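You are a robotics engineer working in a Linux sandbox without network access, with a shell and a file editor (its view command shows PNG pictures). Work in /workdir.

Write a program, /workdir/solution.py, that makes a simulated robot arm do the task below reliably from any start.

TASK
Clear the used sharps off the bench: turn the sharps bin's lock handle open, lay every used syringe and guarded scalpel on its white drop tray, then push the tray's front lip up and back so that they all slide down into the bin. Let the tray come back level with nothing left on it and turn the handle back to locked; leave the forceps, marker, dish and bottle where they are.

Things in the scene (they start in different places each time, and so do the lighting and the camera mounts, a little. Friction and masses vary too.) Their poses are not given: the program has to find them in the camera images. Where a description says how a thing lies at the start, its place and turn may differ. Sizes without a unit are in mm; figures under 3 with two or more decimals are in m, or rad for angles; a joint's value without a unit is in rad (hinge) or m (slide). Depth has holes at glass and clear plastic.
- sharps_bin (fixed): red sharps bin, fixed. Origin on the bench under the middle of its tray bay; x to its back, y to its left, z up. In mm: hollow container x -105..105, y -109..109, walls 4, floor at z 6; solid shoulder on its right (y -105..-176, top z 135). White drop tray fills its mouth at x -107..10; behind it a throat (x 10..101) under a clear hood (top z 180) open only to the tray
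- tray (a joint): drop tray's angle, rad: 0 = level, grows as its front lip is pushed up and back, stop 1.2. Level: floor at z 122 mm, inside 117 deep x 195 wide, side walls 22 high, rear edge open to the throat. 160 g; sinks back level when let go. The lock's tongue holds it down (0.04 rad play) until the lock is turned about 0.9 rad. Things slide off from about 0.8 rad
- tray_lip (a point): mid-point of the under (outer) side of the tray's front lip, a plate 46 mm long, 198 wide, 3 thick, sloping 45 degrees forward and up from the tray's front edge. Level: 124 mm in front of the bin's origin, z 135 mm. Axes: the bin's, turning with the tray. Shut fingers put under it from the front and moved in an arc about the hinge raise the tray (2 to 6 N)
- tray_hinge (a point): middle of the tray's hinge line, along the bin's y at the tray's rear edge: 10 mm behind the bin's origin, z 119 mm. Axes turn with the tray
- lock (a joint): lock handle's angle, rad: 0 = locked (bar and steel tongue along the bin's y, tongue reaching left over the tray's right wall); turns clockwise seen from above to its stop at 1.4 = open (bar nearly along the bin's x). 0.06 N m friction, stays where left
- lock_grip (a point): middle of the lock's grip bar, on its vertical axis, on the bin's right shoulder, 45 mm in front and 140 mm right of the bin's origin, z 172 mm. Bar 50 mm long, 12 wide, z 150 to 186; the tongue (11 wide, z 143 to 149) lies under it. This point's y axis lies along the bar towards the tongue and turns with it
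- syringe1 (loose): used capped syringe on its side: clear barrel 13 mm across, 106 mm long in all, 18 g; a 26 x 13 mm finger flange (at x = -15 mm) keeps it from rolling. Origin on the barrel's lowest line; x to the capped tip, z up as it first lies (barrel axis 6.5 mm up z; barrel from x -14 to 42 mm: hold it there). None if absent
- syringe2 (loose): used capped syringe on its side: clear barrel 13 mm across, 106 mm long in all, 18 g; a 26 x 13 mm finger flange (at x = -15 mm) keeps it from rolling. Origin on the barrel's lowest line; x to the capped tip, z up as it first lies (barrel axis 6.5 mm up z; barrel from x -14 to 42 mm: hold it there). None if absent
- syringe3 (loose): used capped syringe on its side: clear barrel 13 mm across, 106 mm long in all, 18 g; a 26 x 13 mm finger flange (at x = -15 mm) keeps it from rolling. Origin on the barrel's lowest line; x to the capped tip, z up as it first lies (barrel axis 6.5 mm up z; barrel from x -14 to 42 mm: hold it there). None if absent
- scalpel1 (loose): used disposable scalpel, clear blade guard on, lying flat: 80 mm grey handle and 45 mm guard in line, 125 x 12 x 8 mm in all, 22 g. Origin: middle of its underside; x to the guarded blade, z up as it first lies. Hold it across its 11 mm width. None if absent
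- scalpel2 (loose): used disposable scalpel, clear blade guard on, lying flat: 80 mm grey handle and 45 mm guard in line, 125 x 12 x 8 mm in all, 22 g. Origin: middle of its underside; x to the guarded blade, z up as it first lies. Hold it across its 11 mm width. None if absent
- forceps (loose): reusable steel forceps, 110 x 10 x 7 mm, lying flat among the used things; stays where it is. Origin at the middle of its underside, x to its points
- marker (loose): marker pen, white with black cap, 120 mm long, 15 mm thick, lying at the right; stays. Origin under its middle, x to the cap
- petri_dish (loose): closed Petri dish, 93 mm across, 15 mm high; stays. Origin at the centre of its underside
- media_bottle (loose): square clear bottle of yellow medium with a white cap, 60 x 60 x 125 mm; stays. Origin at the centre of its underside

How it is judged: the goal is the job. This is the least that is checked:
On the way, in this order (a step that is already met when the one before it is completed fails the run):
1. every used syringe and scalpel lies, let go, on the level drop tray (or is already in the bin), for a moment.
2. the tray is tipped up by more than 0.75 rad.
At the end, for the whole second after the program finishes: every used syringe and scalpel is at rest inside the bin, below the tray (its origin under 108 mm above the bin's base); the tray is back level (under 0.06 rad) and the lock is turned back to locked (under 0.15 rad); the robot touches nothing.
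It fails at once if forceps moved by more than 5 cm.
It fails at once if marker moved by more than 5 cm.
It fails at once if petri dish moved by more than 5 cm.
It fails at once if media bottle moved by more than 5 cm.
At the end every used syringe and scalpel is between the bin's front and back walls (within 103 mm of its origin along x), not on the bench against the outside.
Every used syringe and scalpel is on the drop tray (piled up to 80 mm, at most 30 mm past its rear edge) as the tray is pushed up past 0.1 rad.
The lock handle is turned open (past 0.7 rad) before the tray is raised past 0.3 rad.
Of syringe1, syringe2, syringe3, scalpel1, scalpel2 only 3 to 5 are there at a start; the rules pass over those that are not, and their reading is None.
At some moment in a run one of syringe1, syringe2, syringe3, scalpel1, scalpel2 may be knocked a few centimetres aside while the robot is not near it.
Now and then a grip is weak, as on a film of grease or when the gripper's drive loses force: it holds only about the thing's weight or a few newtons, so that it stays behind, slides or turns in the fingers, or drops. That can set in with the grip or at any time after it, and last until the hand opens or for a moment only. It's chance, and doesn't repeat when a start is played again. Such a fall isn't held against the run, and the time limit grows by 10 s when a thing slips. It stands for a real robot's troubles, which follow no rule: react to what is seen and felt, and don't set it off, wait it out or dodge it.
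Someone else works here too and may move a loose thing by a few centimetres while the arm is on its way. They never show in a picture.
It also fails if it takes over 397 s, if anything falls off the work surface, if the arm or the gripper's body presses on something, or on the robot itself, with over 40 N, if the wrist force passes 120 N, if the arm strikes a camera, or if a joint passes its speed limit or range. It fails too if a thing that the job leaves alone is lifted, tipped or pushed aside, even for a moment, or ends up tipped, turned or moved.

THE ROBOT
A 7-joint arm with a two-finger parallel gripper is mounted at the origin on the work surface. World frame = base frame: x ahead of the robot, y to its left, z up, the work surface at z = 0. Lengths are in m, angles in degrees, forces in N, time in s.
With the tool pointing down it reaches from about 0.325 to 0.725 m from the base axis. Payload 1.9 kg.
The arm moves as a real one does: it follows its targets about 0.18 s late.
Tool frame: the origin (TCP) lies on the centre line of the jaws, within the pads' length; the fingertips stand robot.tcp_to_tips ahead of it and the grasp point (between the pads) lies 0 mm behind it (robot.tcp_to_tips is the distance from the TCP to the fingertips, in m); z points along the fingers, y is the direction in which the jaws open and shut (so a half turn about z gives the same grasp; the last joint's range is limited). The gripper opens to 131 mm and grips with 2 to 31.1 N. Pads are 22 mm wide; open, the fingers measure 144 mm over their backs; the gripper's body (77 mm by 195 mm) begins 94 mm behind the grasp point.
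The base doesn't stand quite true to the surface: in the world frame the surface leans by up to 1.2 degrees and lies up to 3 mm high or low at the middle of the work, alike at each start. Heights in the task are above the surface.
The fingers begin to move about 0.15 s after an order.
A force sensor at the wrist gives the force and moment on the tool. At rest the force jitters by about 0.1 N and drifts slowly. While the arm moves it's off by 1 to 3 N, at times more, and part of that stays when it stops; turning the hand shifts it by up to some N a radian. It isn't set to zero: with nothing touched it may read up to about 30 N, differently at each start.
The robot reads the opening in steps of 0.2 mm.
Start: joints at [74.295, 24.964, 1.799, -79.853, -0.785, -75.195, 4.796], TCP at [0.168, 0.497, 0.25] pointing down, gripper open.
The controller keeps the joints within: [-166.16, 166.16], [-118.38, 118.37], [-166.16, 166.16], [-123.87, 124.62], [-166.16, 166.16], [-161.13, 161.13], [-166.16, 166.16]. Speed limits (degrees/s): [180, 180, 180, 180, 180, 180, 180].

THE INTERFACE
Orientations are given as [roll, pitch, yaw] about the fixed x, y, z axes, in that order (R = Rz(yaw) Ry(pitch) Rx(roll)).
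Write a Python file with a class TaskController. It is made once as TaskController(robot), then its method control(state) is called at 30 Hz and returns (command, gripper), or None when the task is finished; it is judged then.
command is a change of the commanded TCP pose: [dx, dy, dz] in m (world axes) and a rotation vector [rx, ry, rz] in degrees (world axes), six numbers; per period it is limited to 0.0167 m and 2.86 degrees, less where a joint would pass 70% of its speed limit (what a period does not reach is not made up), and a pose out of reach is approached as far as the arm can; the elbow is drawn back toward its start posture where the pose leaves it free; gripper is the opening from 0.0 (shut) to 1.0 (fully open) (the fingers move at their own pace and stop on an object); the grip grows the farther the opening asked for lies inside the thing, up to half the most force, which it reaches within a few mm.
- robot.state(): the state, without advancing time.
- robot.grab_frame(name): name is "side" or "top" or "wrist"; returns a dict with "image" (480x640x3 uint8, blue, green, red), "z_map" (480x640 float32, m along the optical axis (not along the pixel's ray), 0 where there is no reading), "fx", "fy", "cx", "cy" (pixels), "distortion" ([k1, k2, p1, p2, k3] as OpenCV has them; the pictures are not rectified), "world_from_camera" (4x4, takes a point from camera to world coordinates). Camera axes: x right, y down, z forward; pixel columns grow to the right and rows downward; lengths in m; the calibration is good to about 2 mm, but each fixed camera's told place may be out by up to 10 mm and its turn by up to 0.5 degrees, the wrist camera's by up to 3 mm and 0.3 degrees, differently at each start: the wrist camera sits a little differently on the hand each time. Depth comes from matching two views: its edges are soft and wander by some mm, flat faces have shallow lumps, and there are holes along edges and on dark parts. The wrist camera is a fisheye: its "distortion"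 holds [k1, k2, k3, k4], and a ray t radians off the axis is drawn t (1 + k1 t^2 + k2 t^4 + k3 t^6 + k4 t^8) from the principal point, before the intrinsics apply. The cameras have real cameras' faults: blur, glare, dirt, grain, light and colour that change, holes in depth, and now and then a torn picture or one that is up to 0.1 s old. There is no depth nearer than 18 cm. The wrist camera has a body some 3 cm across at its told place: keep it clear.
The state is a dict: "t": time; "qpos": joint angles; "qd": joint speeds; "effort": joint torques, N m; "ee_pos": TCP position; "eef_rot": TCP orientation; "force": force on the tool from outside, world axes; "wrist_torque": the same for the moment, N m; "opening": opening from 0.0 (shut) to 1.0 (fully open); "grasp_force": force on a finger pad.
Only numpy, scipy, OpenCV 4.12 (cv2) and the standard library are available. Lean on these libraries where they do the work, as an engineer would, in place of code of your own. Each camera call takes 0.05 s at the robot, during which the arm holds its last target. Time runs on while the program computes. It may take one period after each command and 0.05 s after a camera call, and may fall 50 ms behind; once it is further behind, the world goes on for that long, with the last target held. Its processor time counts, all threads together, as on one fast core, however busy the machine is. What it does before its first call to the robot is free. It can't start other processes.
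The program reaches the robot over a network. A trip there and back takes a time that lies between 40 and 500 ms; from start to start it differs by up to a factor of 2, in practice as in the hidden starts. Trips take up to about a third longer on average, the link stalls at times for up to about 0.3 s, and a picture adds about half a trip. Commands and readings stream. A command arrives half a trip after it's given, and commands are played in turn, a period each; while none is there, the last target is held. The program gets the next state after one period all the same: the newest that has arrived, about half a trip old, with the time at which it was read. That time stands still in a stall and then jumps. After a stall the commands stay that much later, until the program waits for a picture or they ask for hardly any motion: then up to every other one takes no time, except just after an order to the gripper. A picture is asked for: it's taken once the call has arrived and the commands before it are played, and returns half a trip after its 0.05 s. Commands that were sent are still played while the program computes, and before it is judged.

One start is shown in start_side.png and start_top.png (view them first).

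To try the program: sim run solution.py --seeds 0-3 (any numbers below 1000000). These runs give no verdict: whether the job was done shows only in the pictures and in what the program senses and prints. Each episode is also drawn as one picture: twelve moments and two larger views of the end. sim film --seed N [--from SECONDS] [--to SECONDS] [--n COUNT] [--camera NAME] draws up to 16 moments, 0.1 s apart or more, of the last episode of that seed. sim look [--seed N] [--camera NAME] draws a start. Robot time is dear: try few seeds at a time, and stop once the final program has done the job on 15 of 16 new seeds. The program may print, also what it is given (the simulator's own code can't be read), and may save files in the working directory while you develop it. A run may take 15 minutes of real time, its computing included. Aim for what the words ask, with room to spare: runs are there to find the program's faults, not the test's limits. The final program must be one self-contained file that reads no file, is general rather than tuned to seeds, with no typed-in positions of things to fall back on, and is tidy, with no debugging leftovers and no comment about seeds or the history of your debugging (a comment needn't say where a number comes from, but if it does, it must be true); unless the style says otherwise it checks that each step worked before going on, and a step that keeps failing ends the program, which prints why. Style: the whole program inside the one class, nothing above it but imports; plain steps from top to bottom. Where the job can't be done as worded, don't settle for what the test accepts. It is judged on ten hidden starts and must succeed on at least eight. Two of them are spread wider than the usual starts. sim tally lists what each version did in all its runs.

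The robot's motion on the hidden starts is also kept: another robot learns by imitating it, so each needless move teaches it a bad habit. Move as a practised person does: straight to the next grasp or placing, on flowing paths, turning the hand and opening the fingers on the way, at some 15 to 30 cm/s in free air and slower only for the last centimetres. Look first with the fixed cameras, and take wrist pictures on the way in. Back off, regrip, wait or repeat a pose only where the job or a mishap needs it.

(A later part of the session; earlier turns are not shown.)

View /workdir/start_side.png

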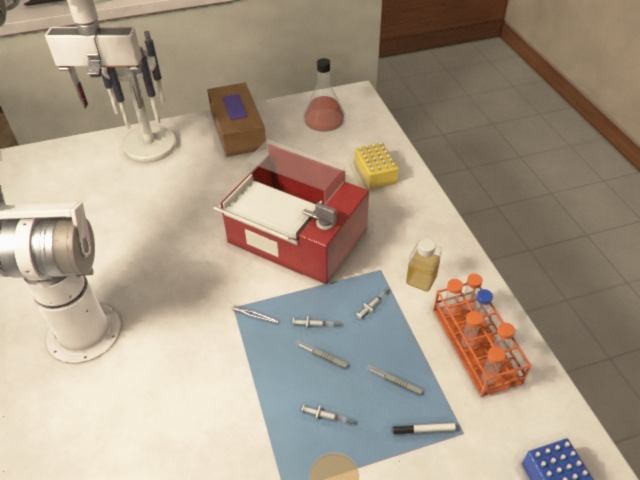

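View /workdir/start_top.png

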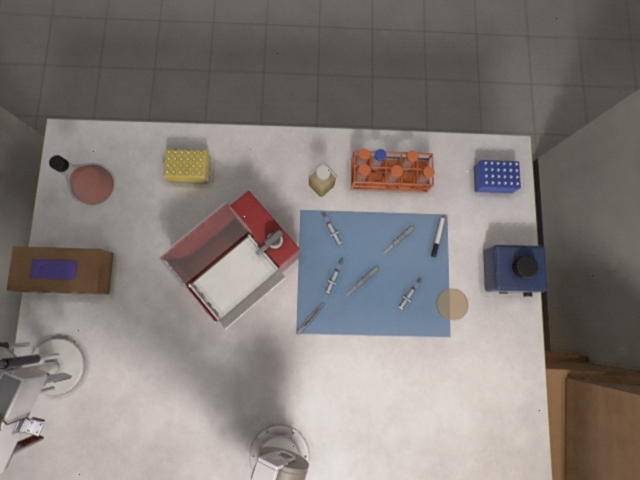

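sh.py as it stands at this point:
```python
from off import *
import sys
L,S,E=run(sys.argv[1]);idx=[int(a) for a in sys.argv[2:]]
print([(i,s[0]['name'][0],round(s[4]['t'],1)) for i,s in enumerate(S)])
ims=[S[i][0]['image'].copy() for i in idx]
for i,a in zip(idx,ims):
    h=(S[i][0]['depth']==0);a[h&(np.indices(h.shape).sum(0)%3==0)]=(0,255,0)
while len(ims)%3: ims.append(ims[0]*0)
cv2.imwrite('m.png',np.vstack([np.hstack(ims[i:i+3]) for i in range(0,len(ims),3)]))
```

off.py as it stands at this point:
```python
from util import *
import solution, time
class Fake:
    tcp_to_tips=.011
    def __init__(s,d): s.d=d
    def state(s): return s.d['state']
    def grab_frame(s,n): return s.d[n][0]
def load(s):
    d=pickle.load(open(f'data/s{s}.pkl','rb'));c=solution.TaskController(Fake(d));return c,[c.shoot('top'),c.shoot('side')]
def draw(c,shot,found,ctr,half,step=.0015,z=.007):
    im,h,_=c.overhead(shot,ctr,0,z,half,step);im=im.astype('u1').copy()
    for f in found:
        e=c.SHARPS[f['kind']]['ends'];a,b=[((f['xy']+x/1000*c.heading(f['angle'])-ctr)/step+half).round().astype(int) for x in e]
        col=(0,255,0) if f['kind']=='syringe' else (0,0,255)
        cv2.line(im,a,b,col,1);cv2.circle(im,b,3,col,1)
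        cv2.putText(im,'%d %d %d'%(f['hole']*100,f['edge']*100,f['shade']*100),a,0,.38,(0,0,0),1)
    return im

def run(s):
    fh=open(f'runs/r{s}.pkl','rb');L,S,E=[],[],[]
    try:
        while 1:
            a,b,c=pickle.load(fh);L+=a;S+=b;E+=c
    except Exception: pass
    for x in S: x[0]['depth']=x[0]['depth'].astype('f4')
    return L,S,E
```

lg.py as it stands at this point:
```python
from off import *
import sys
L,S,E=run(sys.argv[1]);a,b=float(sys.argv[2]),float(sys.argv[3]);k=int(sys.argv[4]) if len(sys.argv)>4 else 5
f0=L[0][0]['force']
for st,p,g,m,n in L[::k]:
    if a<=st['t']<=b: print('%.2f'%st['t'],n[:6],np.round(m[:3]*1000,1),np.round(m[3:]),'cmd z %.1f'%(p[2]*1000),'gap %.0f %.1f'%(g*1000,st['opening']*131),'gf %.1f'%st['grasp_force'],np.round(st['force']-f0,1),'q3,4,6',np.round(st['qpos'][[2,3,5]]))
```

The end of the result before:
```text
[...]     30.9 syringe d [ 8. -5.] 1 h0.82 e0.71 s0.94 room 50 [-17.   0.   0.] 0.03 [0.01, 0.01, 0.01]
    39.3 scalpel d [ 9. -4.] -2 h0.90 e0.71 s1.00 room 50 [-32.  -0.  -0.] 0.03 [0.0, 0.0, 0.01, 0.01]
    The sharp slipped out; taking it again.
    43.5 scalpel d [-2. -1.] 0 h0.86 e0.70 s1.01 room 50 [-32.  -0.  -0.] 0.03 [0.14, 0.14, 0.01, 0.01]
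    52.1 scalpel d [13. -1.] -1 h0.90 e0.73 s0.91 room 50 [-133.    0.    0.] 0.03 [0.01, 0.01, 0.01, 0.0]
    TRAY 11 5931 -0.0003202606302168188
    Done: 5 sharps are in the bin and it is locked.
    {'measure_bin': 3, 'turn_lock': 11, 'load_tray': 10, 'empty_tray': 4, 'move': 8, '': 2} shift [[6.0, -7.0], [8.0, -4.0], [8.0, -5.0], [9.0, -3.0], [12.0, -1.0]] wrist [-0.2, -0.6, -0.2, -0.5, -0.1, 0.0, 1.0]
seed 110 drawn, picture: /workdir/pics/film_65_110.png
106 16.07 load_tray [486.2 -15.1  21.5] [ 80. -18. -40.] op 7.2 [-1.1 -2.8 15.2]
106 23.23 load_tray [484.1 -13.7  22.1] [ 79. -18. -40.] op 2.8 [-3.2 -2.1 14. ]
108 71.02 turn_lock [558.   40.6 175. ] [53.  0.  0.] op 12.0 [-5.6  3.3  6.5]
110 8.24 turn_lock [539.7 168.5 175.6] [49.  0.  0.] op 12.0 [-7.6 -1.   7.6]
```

```bash
cd /workdir; python3 sh.py 108 0 3 4 5 8 -1; cp m.png n.png; python3 sh.py 106 0 1 3 4 5 -3; python3 -c "
from off import *
L,S,E=run(108)
for e in E:
    if e[2]=='look': print(round(e[0],1),[(g['kind'],g['xy'].round(3),round(g['angle']),round(float(g['hole']),2),round(float(g['edge']),2)) for g in e[3:5]])
"; python3 lg.py 108 21 22.8 4
```

View /workdir/n.png

View /workdir/m.png

```text
[(0, 't', 0.3), (1, 's', 0.7), (2, 'w', 5.1), (3, 'w', 11.3), (4, 'w', 19.9), (5, 'w', 28.4), (6, 'w', 36.2), (7, 'w', 44.6), (8, 's', 52.1), (9, 'w', 54.4), (10, 's', 61.7), (11, 'w', 68.4)]
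[(0, 't', 0.3), (1, 's', 0.7), (2, 'w', 5.9), (3, 'w', 12.2), (4, 'w', 19.4), (5, 'w', 26.5), (6, 'w', 29.7), (7, 'w', 38.0), (8, 'w', 45.2), (9, 'w', 52.6), (10, 't', 59.5), (11, 's', 60.0), (12, 'w', 62.6), (13, 'w', 64.7), (14, 't', 73.3), (15, 's', 73.7), (16, 'w', 80.7)]
11.3 [('syringe', array([ 0.442, -0.083]), 37, 0.87, 0.57), ('syringe', array([ 0.436, -0.085]), 38, 0.9, 0.69)]
19.9 [('syringe', array([ 0.485, -0.19 ]), 22, 0.84, 0.5), ('scalpel', array([ 0.463, -0.211]), 24, 0.52, 0.41)]
28.4 [('syringe', array([ 0.403, -0.298]), 18, 0.87, 0.55), ('syringe', array([ 0.395, -0.301]), 19, 0.87, 0.72)]
36.2 [('scalpel', array([ 0.594, -0.064]), 233, 0.82, 0.55), ('scalpel', array([ 0.593, -0.059]), 233, 0.9, 0.67)]
44.6 [('scalpel', array([ 0.69 , -0.174]), 270, 0.87, 0.67), ('scalpel', array([ 0.688, -0.17 ]), 271, 0.9, 0.68)]
54.4 [('syringe', array([ 0.436, -0.075]), 334, 0.83, 0.44), ('syringe', array([ 0.429, -0.071]), 335, 0.84, 0.69)]
21.03 load_t [ 460.9 -209.7   59.8] [24.  0.  0.] cmd z 13.8 gap 30 30.0 gf 0.0 [ 1.8 -0.5 -0.6] q3,4,6 [  2. -99. -45.]
21.17 load_t [ 460.2 -211.3   38.2] [24.  0.  0.] cmd z 11.8 gap 30 30.0 gf 0.0 [ 0.4 -0.4 -0.3] q3,4,6 [   2. -100.  -42.]
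21.29 load_t [ 460.1 -212.5   25.6] [24.  0.  0.] cmd z 11.7 gap 0 30.0 gf 0.0 [ 1.   0.1 -0.4] q3,4,6 [   2. -100.  -41.]
21.43 load_t [ 460.1 -213.    17.2] [24.  0.  0.] cmd z 11.7 gap 0 30.0 gf 0.0 [ 0.5 -0.9 -0.3] q3,4,6 [   2. -100.  -40.]
21.57 load_t [ 460.2 -212.9   13.4] [24.  0.  0.] cmd z 11.7 gap 0 30.0 gf 0.0 [ 0.9 -0.5 -0.2] q3,4,6 [   2. -101.  -39.]
21.70 load_t [ 460.2 -212.9   12.2] [24. -0.  0.] cmd z 12.6 gap 0 30.0 gf 0.0 [ 0.6 -0.6  0.2] q3,4,6 [   2. -101.  -39.]
21.83 load_t [ 460.1 -212.8   11.9] [24. -0.  0.] cmd z 19.1 gap 0 24.6 gf 15.5 [ 0.7 -0.3  1. ] q3,4,6 [   1. -101.  -39.]
21.96 load_t [ 460.1 -212.8   11.9] [24. -0.  0.] cmd z 38.1 gap 0 24.6 gf 15.5 [ 0.5 -0.2  1.9] q3,4,6 [   1. -100.  -39.]
22.10 load_t [ 460.1 -212.8   11.9] [24. -0.  0.] cmd z 69.5 gap 0 24.6 gf 15.5 [ 0.5 -0.6  0.2] q3,4,6 [   1. -100.  -39.]
22.23 load_t [ 458.8 -212.1   14.7] [24.  0.  0.] cmd z 104.3 gap 0 24.6 gf 15.5 [ 0.7 -0.4 -0.7] q3,4,6 [   1. -100.  -39.]
22.37 load_t [ 459.2 -212.4   28.8] [24.  0.  0.] cmd z 130.1 gap 0 24.6 gf 15.5 [ 0.7 -0.7 -1. ] q3,4,6 [   1. -100.  -41.]
22.49 load_t [ 459.8 -212.7   52.6] [24.  0.  0.] cmd z 144.9 gap 0 24.6 gf 15.5 [ 1.4 -0.2 -2.2] q3,4,6 [  1. -99. -44.]
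22.63 load_t [ 460.4 -212.1   87.3] [23. -0.  0.] cmd z 155.9 gap 0 24.6 gf 15.5 [ 0.6 -1.  -0. ] q3,4,6 [  1. -98. -49.]
22.77 load_t [ 460.9 -203.5  116.9] [21. -0. -0.] cmd z 166.6 gap 0 24.6 gf 15.5 [ 0.2 -0.9  1.4] q3,4,6 [ -0. -97. -52.]
```

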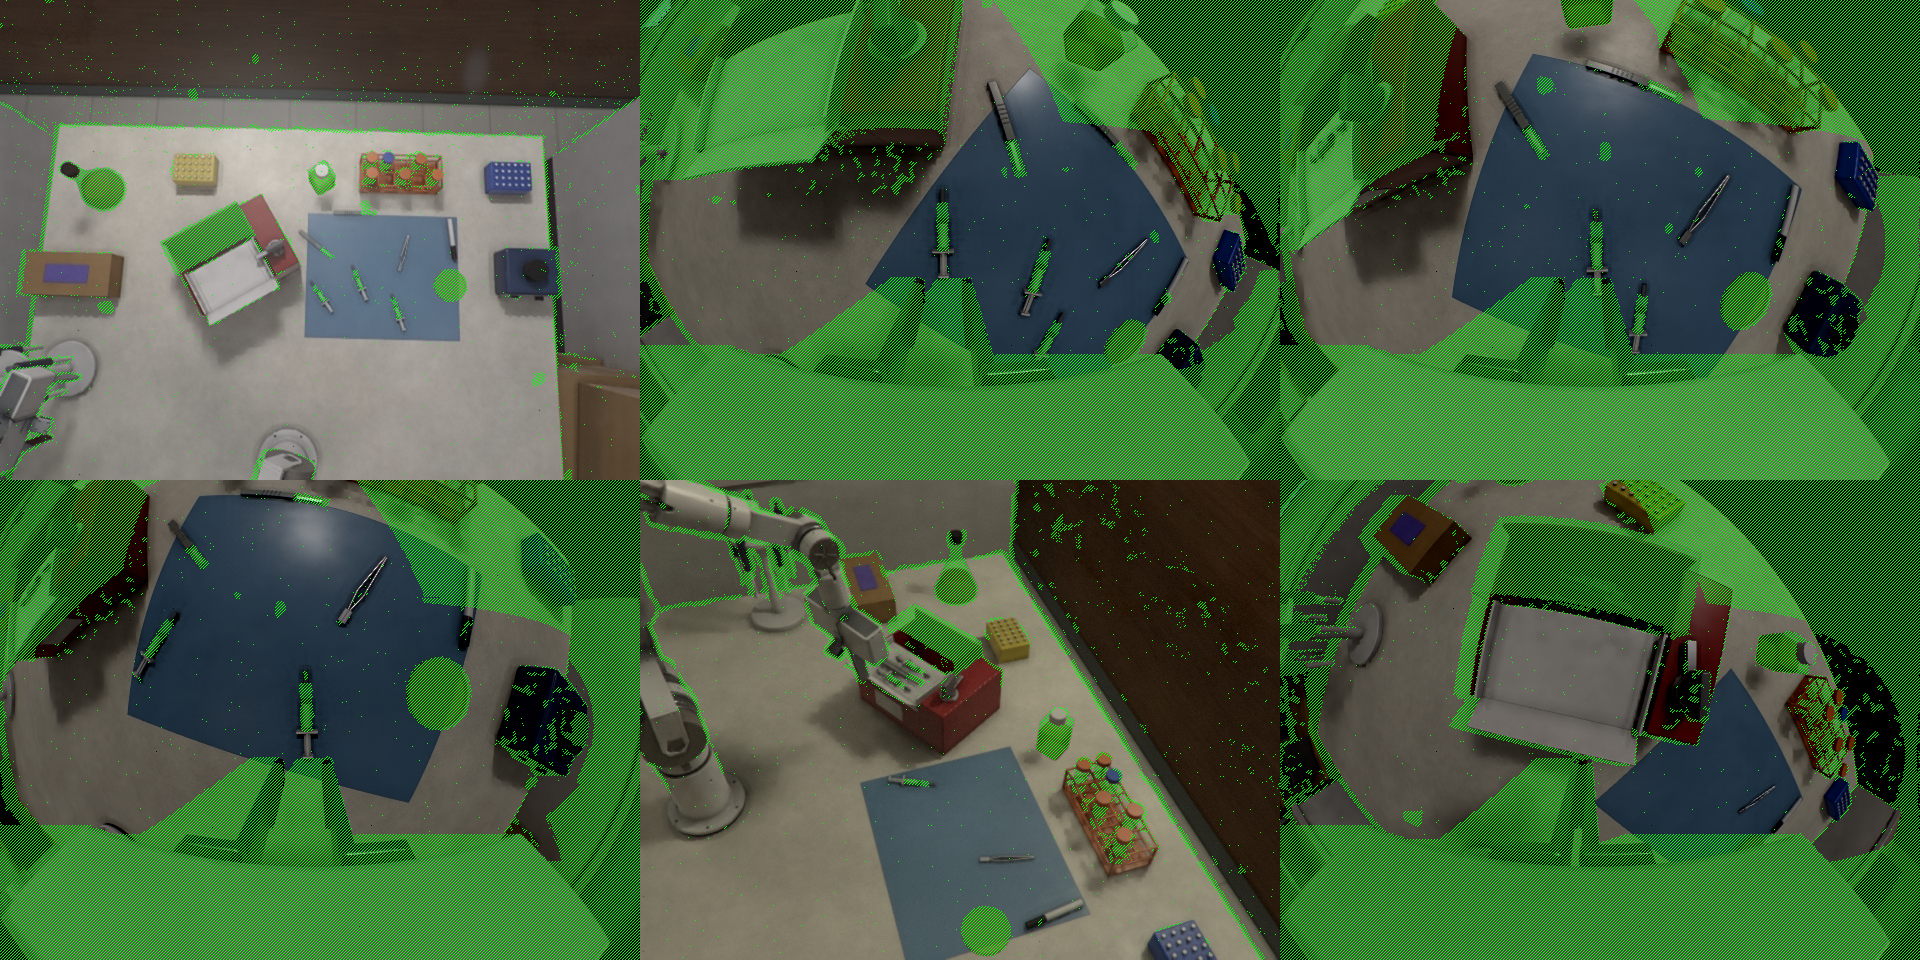

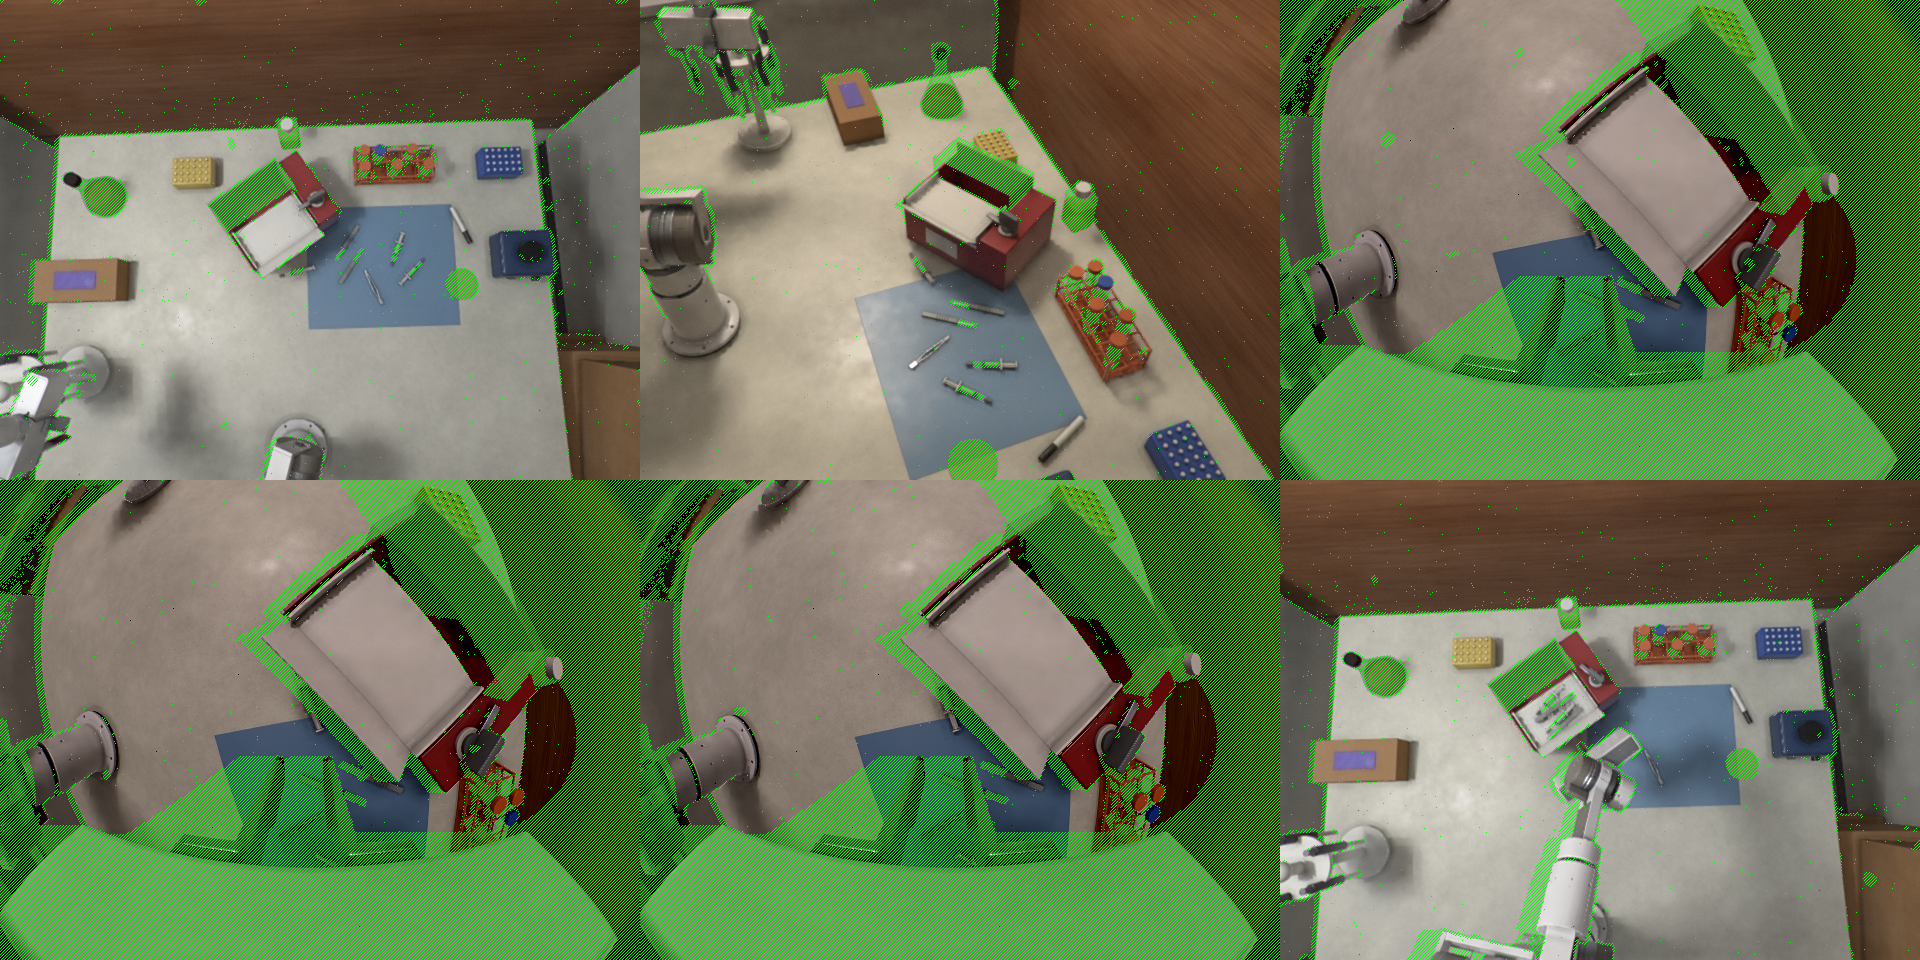

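```bash
cd /workdir; python3 lg.py 108 22.7 26.6 4; python3 lg.py 106 15.3 17 4; python3 lg.py 107 22.2 23.4 3;  python3 lg.py 110 40.8 42 3
```

```text
22.77 load_t [ 460.9 -203.5  116.9] [21. -0. -0.] cmd z 166.6 gap 0 24.6 gf 15.5 [ 0.2 -0.9  1.4] q3,4,6 [ -0. -97. -52.]
22.90 load_t [ 462.1 -181.1  137.1] [16. -0. -0.] cmd z 177.2 gap 0 24.6 gf 15.5 [-0.1 -1.8 -0.7] q3,4,6 [ -1. -97. -55.]
22.98 load_t [ 463.6 -164.4  145.5] [13. -0. -0.] cmd z 187.8 gap 0 24.6 gf 15.5 [ 0.6 -0.3 -0.8] q3,4,6 [ -2. -97. -56.]
23.17 load_t [ 465.6 -117.6  162.3] [ 2. -0. -0.] cmd z 198.4 gap 0 24.6 gf 15.5 [ 1.7 -1.2 -0.5] q3,4,6 [ -4. -97. -57.]
23.30 load_t [466.6 -89.6 171.4] [-4.  0. -0.] cmd z 209.0 gap 0 24.8 gf 8.7 [ 1.4  0.4 -1.2] q3,4,6 [ -5. -97. -58.]
23.43 load_t [467.  -61.3 180.4] [-10.   0.  -0.] cmd z 219.7 gap 0 24.4 gf 15.5 [ 1.9 -0.1 -0.6] q3,4,6 [ -6. -97. -60.]
23.57 load_t [468.5 -29.8 190.8] [-17.   0.  -0.] cmd z 230.4 gap 0 24.4 gf 15.5 [ 0.1 -2.1 -1.5] q3,4,6 [ -7. -96. -61.]
23.70 load_t [470.    2.6 201.3] [-25.   0.  -0.] cmd z 239.8 gap 0 24.4 gf 15.5 [-0.6 -1.  -0.7] q3,4,6 [ -7. -95. -63.]
23.83 load_t [471.4  35.1 211.9] [-32.   0.  -0.] cmd z 239.6 gap 0 24.4 gf 15.5 [-0.1 -0.9 -0. ] q3,4,6 [ -7. -94. -64.]
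23.97 load_t [472.8  67.8 223. ] [-39.   0.  -0.] cmd z 225.6 gap 0 24.4 gf 15.5 [-1.  -1.5  0.3] q3,4,6 [ -8. -92. -66.]
24.10 load_t [474.4 100.7 233.8] [-47.   0.  -0.] cmd z 206.0 gap 0 24.4 gf 15.5 [ 0.2 -1.   0.5] q3,4,6 [ -8. -89. -68.]
24.23 load_t [475.8 128.3 240.4] [-53.   0.   0.] cmd z 186.0 gap 0 24.4 gf 15.5 [-0.1 -1.5  0.3] q3,4,6 [ -8. -87. -70.]
24.37 load_t [476.1 147.2 236.9] [-57.   0.   0.] cmd z 166.7 gap 0 24.4 gf 15.5 [-0.2 -0.7  0.2] q3,4,6 [ -8. -86. -70.]
24.50 load_t [476.9 153.6 223. ] [-59.   0.   0.] cmd z 151.5 gap 0 24.4 gf 15.5 [-0.3 -1.   0.4] q3,4,6 [ -7. -87. -68.]
24.62 load_t [476.7 154.8 204.9] [-59.   0.   0.] cmd z 142.0 gap 0 24.4 gf 15.5 [-0.7 -1.3 -0.5] q3,4,6 [ -7. -89. -65.]
24.77 load_t [476.7 155.6 184.1] [-59.   0.   0.] cmd z 137.1 gap 0 24.4 gf 15.5 [-0.1 -0.9 -0.6] q3,4,6 [ -7. -91. -62.]
24.90 load_t [476.6 155.7 165.9] [-59.   0.   0.] cmd z 135.7 gap 0 24.4 gf 15.5 [-0.  -1.3 -0.2] q3,4,6 [ -7. -92. -60.]
25.03 load_t [476.6 155.8 151.7] [-59.   0.   0.] cmd z 135.7 gap 19 24.4 gf 15.5 [-0.5 -1.4 -0.3] q3,4,6 [ -6. -93. -58.]
25.17 load_t [476.6 156.  142.5] [-59.   0.   0.] cmd z 135.7 gap 19 24.4 gf 15.5 [ 0.6 -1.3 -0. ] q3,4,6 [ -6. -94. -56.]
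25.30 load_t [476.8 156.  138. ] [-59.   0.   0.] cmd z 136.6 gap 19 24.4 gf 15.6 [ 0.  -0.9  0.4] q3,4,6 [ -6. -94. -56.]
25.43 load_t [476.8 155.9 136.5] [-59.   0.   0.] cmd z 144.1 gap 19 24.4 gf 15.6 [-0.1 -1.   0.8] q3,4,6 [ -6. -94. -55.]
25.57 load_t [476.8 155.9 135.9] [-59.   0.   0.] cmd z 166.0 gap 19 24.4 gf 15.6 [-0.1 -0.6  0.7] q3,4,6 [ -6. -95. -55.]
25.69 load_t [476.7 155.8 135.5] [-59.   0.   0.] cmd z 195.5 gap 19 24.4 gf 15.6 [ 0.  -0.8  1. ] q3,4,6 [ -5. -95. -55.]
25.83 load_t [475.7 155.2 137.3] [-59.  -0.   0.] cmd z 211.1 gap 19 24.4 gf 15.6 [-0.1 -1.  -0.4] q3,4,6 [ -5. -95. -56.]
25.97 load_t [475.4 155.4 148.8] [-59.  -0.   0.] cmd z 208.6 gap 19 25.5 gf 2.4 [-0.2 -1.8 -1.6] q3,4,6 [ -5. -94. -57.]
26.10 load_t [476.1 155.1 172.6] [-59.  -0.   0.] cmd z 201.0 gap 19 24.2 gf 15.6 [ 0.  -1.2 -0.1] q3,4,6 [ -5. -92. -61.]
26.23 load_t [475.4 148.6 197.2] [-58.   0.   0.] cmd z 193.3 gap 19 24.2 gf 15.6 [ 1.  -0.7  0.5] q3,4,6 [ -5. -91. -64.]
26.36 load_t [472.4 129.9 208.4] [-54.   0.  -0.] cmd z 185.5 gap 19 24.2 gf 15.6 [ 0.5 -1.   0.9] q3,4,6 [ -5. -92. -65.]
26.50 load_t [465.   96.9 206.8] [-49.   0.  -0.] cmd z 177.8 gap 30 24.2 gf 15.5 [-0.5 -2.3  0.8] q3,4,6 [ -5. -94. -64.]
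15.36 load_t [483.6 -18.1  43. ] [ 80. -18. -40.] cmd z 19.6 gap 33 32.6 gf 0.0 [ 0.  -0.1  0.8] q3,4,6 [  13. -111.  -44.]
15.49 load_t [483.3 -17.2  30.3] [ 80. -18. -40.] cmd z 19.4 gap 0 32.6 gf 0.0 [-0.7 -0.4 -0.1] q3,4,6 [  14. -112.  -42.]
15.62 load_t [483.4 -16.9  23.2] [ 80. -18. -40.] cmd z 19.4 gap 0 32.6 gf 0.0 [-0.2 -0.8  0.5] q3,4,6 [  15. -112.  -41.]
15.76 load_t [483.5 -16.6  19.9] [ 80. -18. -40.] cmd z 19.4 gap 0 32.6 gf 1.6 [-1.6 -0.9  3.7] q3,4,6 [  16. -112.  -40.]
15.96 load_t [485.8 -16.5  20.3] [ 80. -18. -40.] cmd z 20.3 gap 0 25.5 gf 4.2 [ 1.3 -1.9  9.2] q3,4,6 [  16. -112.  -40.]
16.09 load_t [486.  -14.8  21.5] [ 80. -18. -40.] cmd z 26.0 gap 0 5.0 gf 13.5 [-1.1 -0.7 11.6] q3,4,6 [  17. -112.  -40.]
16.23 load_t [485.1 -14.1  21.6] [ 80. -18. -40.] cmd z 30.1 gap 0 0.4 gf 6.1 [-3.  -1.8 14.3] q3,4,6 [  16. -112.  -40.]
16.84 load_t [482.2 -16.8  28. ] [ 80. -18. -40.] cmd z 30.4 gap 19 0.4 gf 0.0 [-0.7 -0.3  0.6] q3,4,6 [  16. -112.  -41.]
16.96 load_t [482.2 -16.7  28.2] [ 80. -18. -40.] cmd z 35.4 gap 19 0.4 gf 0.0 [-0.7 -0.2  0.6] q3,4,6 [  16. -112.  -41.]
22.21 load_t [ 577.4 -329.3   15.7] [28. -0.  0.] cmd z 11.7 gap 0 30.0 gf 0.0 [-0.5 -0.1  0.1] q3,4,6 [ 10. -67. -59.]
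22.31 load_t [ 577.5 -329.3   13.4] [28. -0.  0.] cmd z 11.7 gap 0 30.0 gf 0.0 [-0.3 -0.2 -0.1] q3,4,6 [ 10. -67. -58.]
22.41 load_t [ 577.5 -329.1   12.5] [28. -0.  0.] cmd z 11.8 gap 0 30.0 gf 0.0 [-0.4  0.   0.5] q3,4,6 [ 10. -67. -58.]
22.51 load_t [ 577.3 -328.9   12. ] [28. -0.  0.] cmd z 13.4 gap 0 26.6 gf 0.0 [-0.4 -0.2  0.1] q3,4,6 [ 10. -67. -58.]
22.60 load_t [ 577.1 -328.7   11.7] [28.  0.  0.] cmd z 19.1 gap 0 12.6 gf 15.6 [-0.5 -0.1  0.9] q3,4,6 [  9. -67. -58.]
22.71 load_t [ 577.2 -328.8   11.7] [28. -0.  0.] cmd z 31.6 gap 0 12.6 gf 15.5 [-0.6 -0.2  0.2] q3,4,6 [  9. -67. -58.]
22.81 load_t [ 577.3 -328.8   11.7] [28. -0.  0.] cmd z 48.6 gap 0 12.6 gf 6.5 [-0.5 -0.2  0. ] q3,4,6 [  9. -67. -58.]
22.91 load_t [ 577.2 -328.6   12.1] [28.  0.  0.] cmd z 64.9 gap 0 12.8 gf 0.4 [-0.2 -0.1 -0.1] q3,4,6 [  9. -67. -58.]
23.01 load_t [ 576.4 -328.1   15.5] [28.  0.  0.] cmd z 77.4 gap 0 12.8 gf 0.4 [-0.4  0.1 -0.4] q3,4,6 [  9. -67. -59.]
23.10 load_t [ 576.5 -328.1   24.6] [28.  0.  0.] cmd z 87.7 gap 0 4.4 gf 0.0 [-0.8 -0.  -0.3] q3,4,6 [  9. -67. -60.]
23.21 load_t [ 576.4 -325.7   41.2] [27. -0.  0.] cmd z 93.7 gap 0 0.4 gf 0.0 [ 0.5 -0.7 -0.2] q3,4,6 [  9. -67. -61.]
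23.30 load_t [ 574.9 -317.3   56.6] [26. -0. -0.] cmd z 94.4 gap 19 0.4 gf 0.0 [-0.1 -0.6  1.6] q3,4,6 [  8. -68. -61.]
23.40 load_t [ 571.5 -299.9   70.9] [23. -0. -0.] cmd z 94.9 gap 19 0.4 gf 0.0 [ 0.5 -1.7  0.7] q3,4,6 [  7. -70. -61.]
40.83 load_t [ 469.6 -191.8   29.9] [-32.  -0.   0.] cmd z 11.7 gap 30 30.0 gf 0.0 [-3.   0.4 -0.3] q3,4,6 [ -3. -98. -42.]
40.92 load_t [ 471.5 -192.6   22.4] [-32.  -0.   0.] cmd z 11.7 gap 0 30.0 gf 0.0 [-2.9  0.1 -0. ] q3,4,6 [ -3. -98. -41.]
41.02 load_t [ 472.1 -192.8   17.6] [-32.  -0.   0.] cmd z 11.7 gap 0 30.0 gf 0.0 [-3.1  0.4  0.1] q3,4,6 [ -3. -98. -40.]
41.12 load_t [ 472.1 -192.8   14.2] [-32.  -0.   0.] cmd z 11.7 gap 0 30.0 gf 0.0 [-2.9 -0.2  0.2] q3,4,6 [ -3. -98. -40.]
41.23 load_t [ 472.2 -192.9   12.6] [-32.  -0.   0.] cmd z 11.7 gap 0 30.0 gf 0.0 [-3.   0.4  0.3] q3,4,6 [ -3. -98. -40.]
41.33 load_t [ 472.2 -193.    12.1] [-32.  -0.  -0.] cmd z 12.6 gap 0 30.0 gf 0.0 [-3.   0.5  0.1] q3,4,6 [ -3. -98. -40.]
41.42 load_t [ 472.1 -193.    11.8] [-32.  -0.  -0.] cmd z 16.6 gap 0 18.3 gf 0.0 [-3.   0.5  0. ] q3,4,6 [ -3. -98. -40.]
41.52 load_t [ 472.1 -193.    11.8] [-32.  -0.  -0.] cmd z 26.8 gap 0 10.9 gf 15.5 [-2.8  0.7  1. ] q3,4,6 [ -3. -98. -40.]
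41.62 load_t [ 472.1 -193.    11.8] [-32.  -0.   0.] cmd z 44.9 gap 0 10.9 gf 15.5 [-3.3  0.7  1.8] q3,4,6 [ -3. -99. -40.]
41.72 load_t [ 471.9 -192.9   11.5] [-32.  -0.   0.] cmd z 67.1 gap 0 10.9 gf 1.6 [-2.5  0.6 -0. ] q3,4,6 [ -3. -99. -40.]
41.82 load_t [ 470.9 -192.6   13.6] [-32.  -0.   0.] cmd z 86.8 gap 0 10.9 gf 1.4 [-2.   0.6 -0.4] q3,4,6 [ -3. -99. -40.]
41.92 load_t [ 470.3 -192.3   21.9] [-32.  -0.   0.] cmd z 100.4 gap 0 4.4 gf 0.0 [-2.5  0.3 -0.2] q3,4,6 [ -3. -98. -41.]
```

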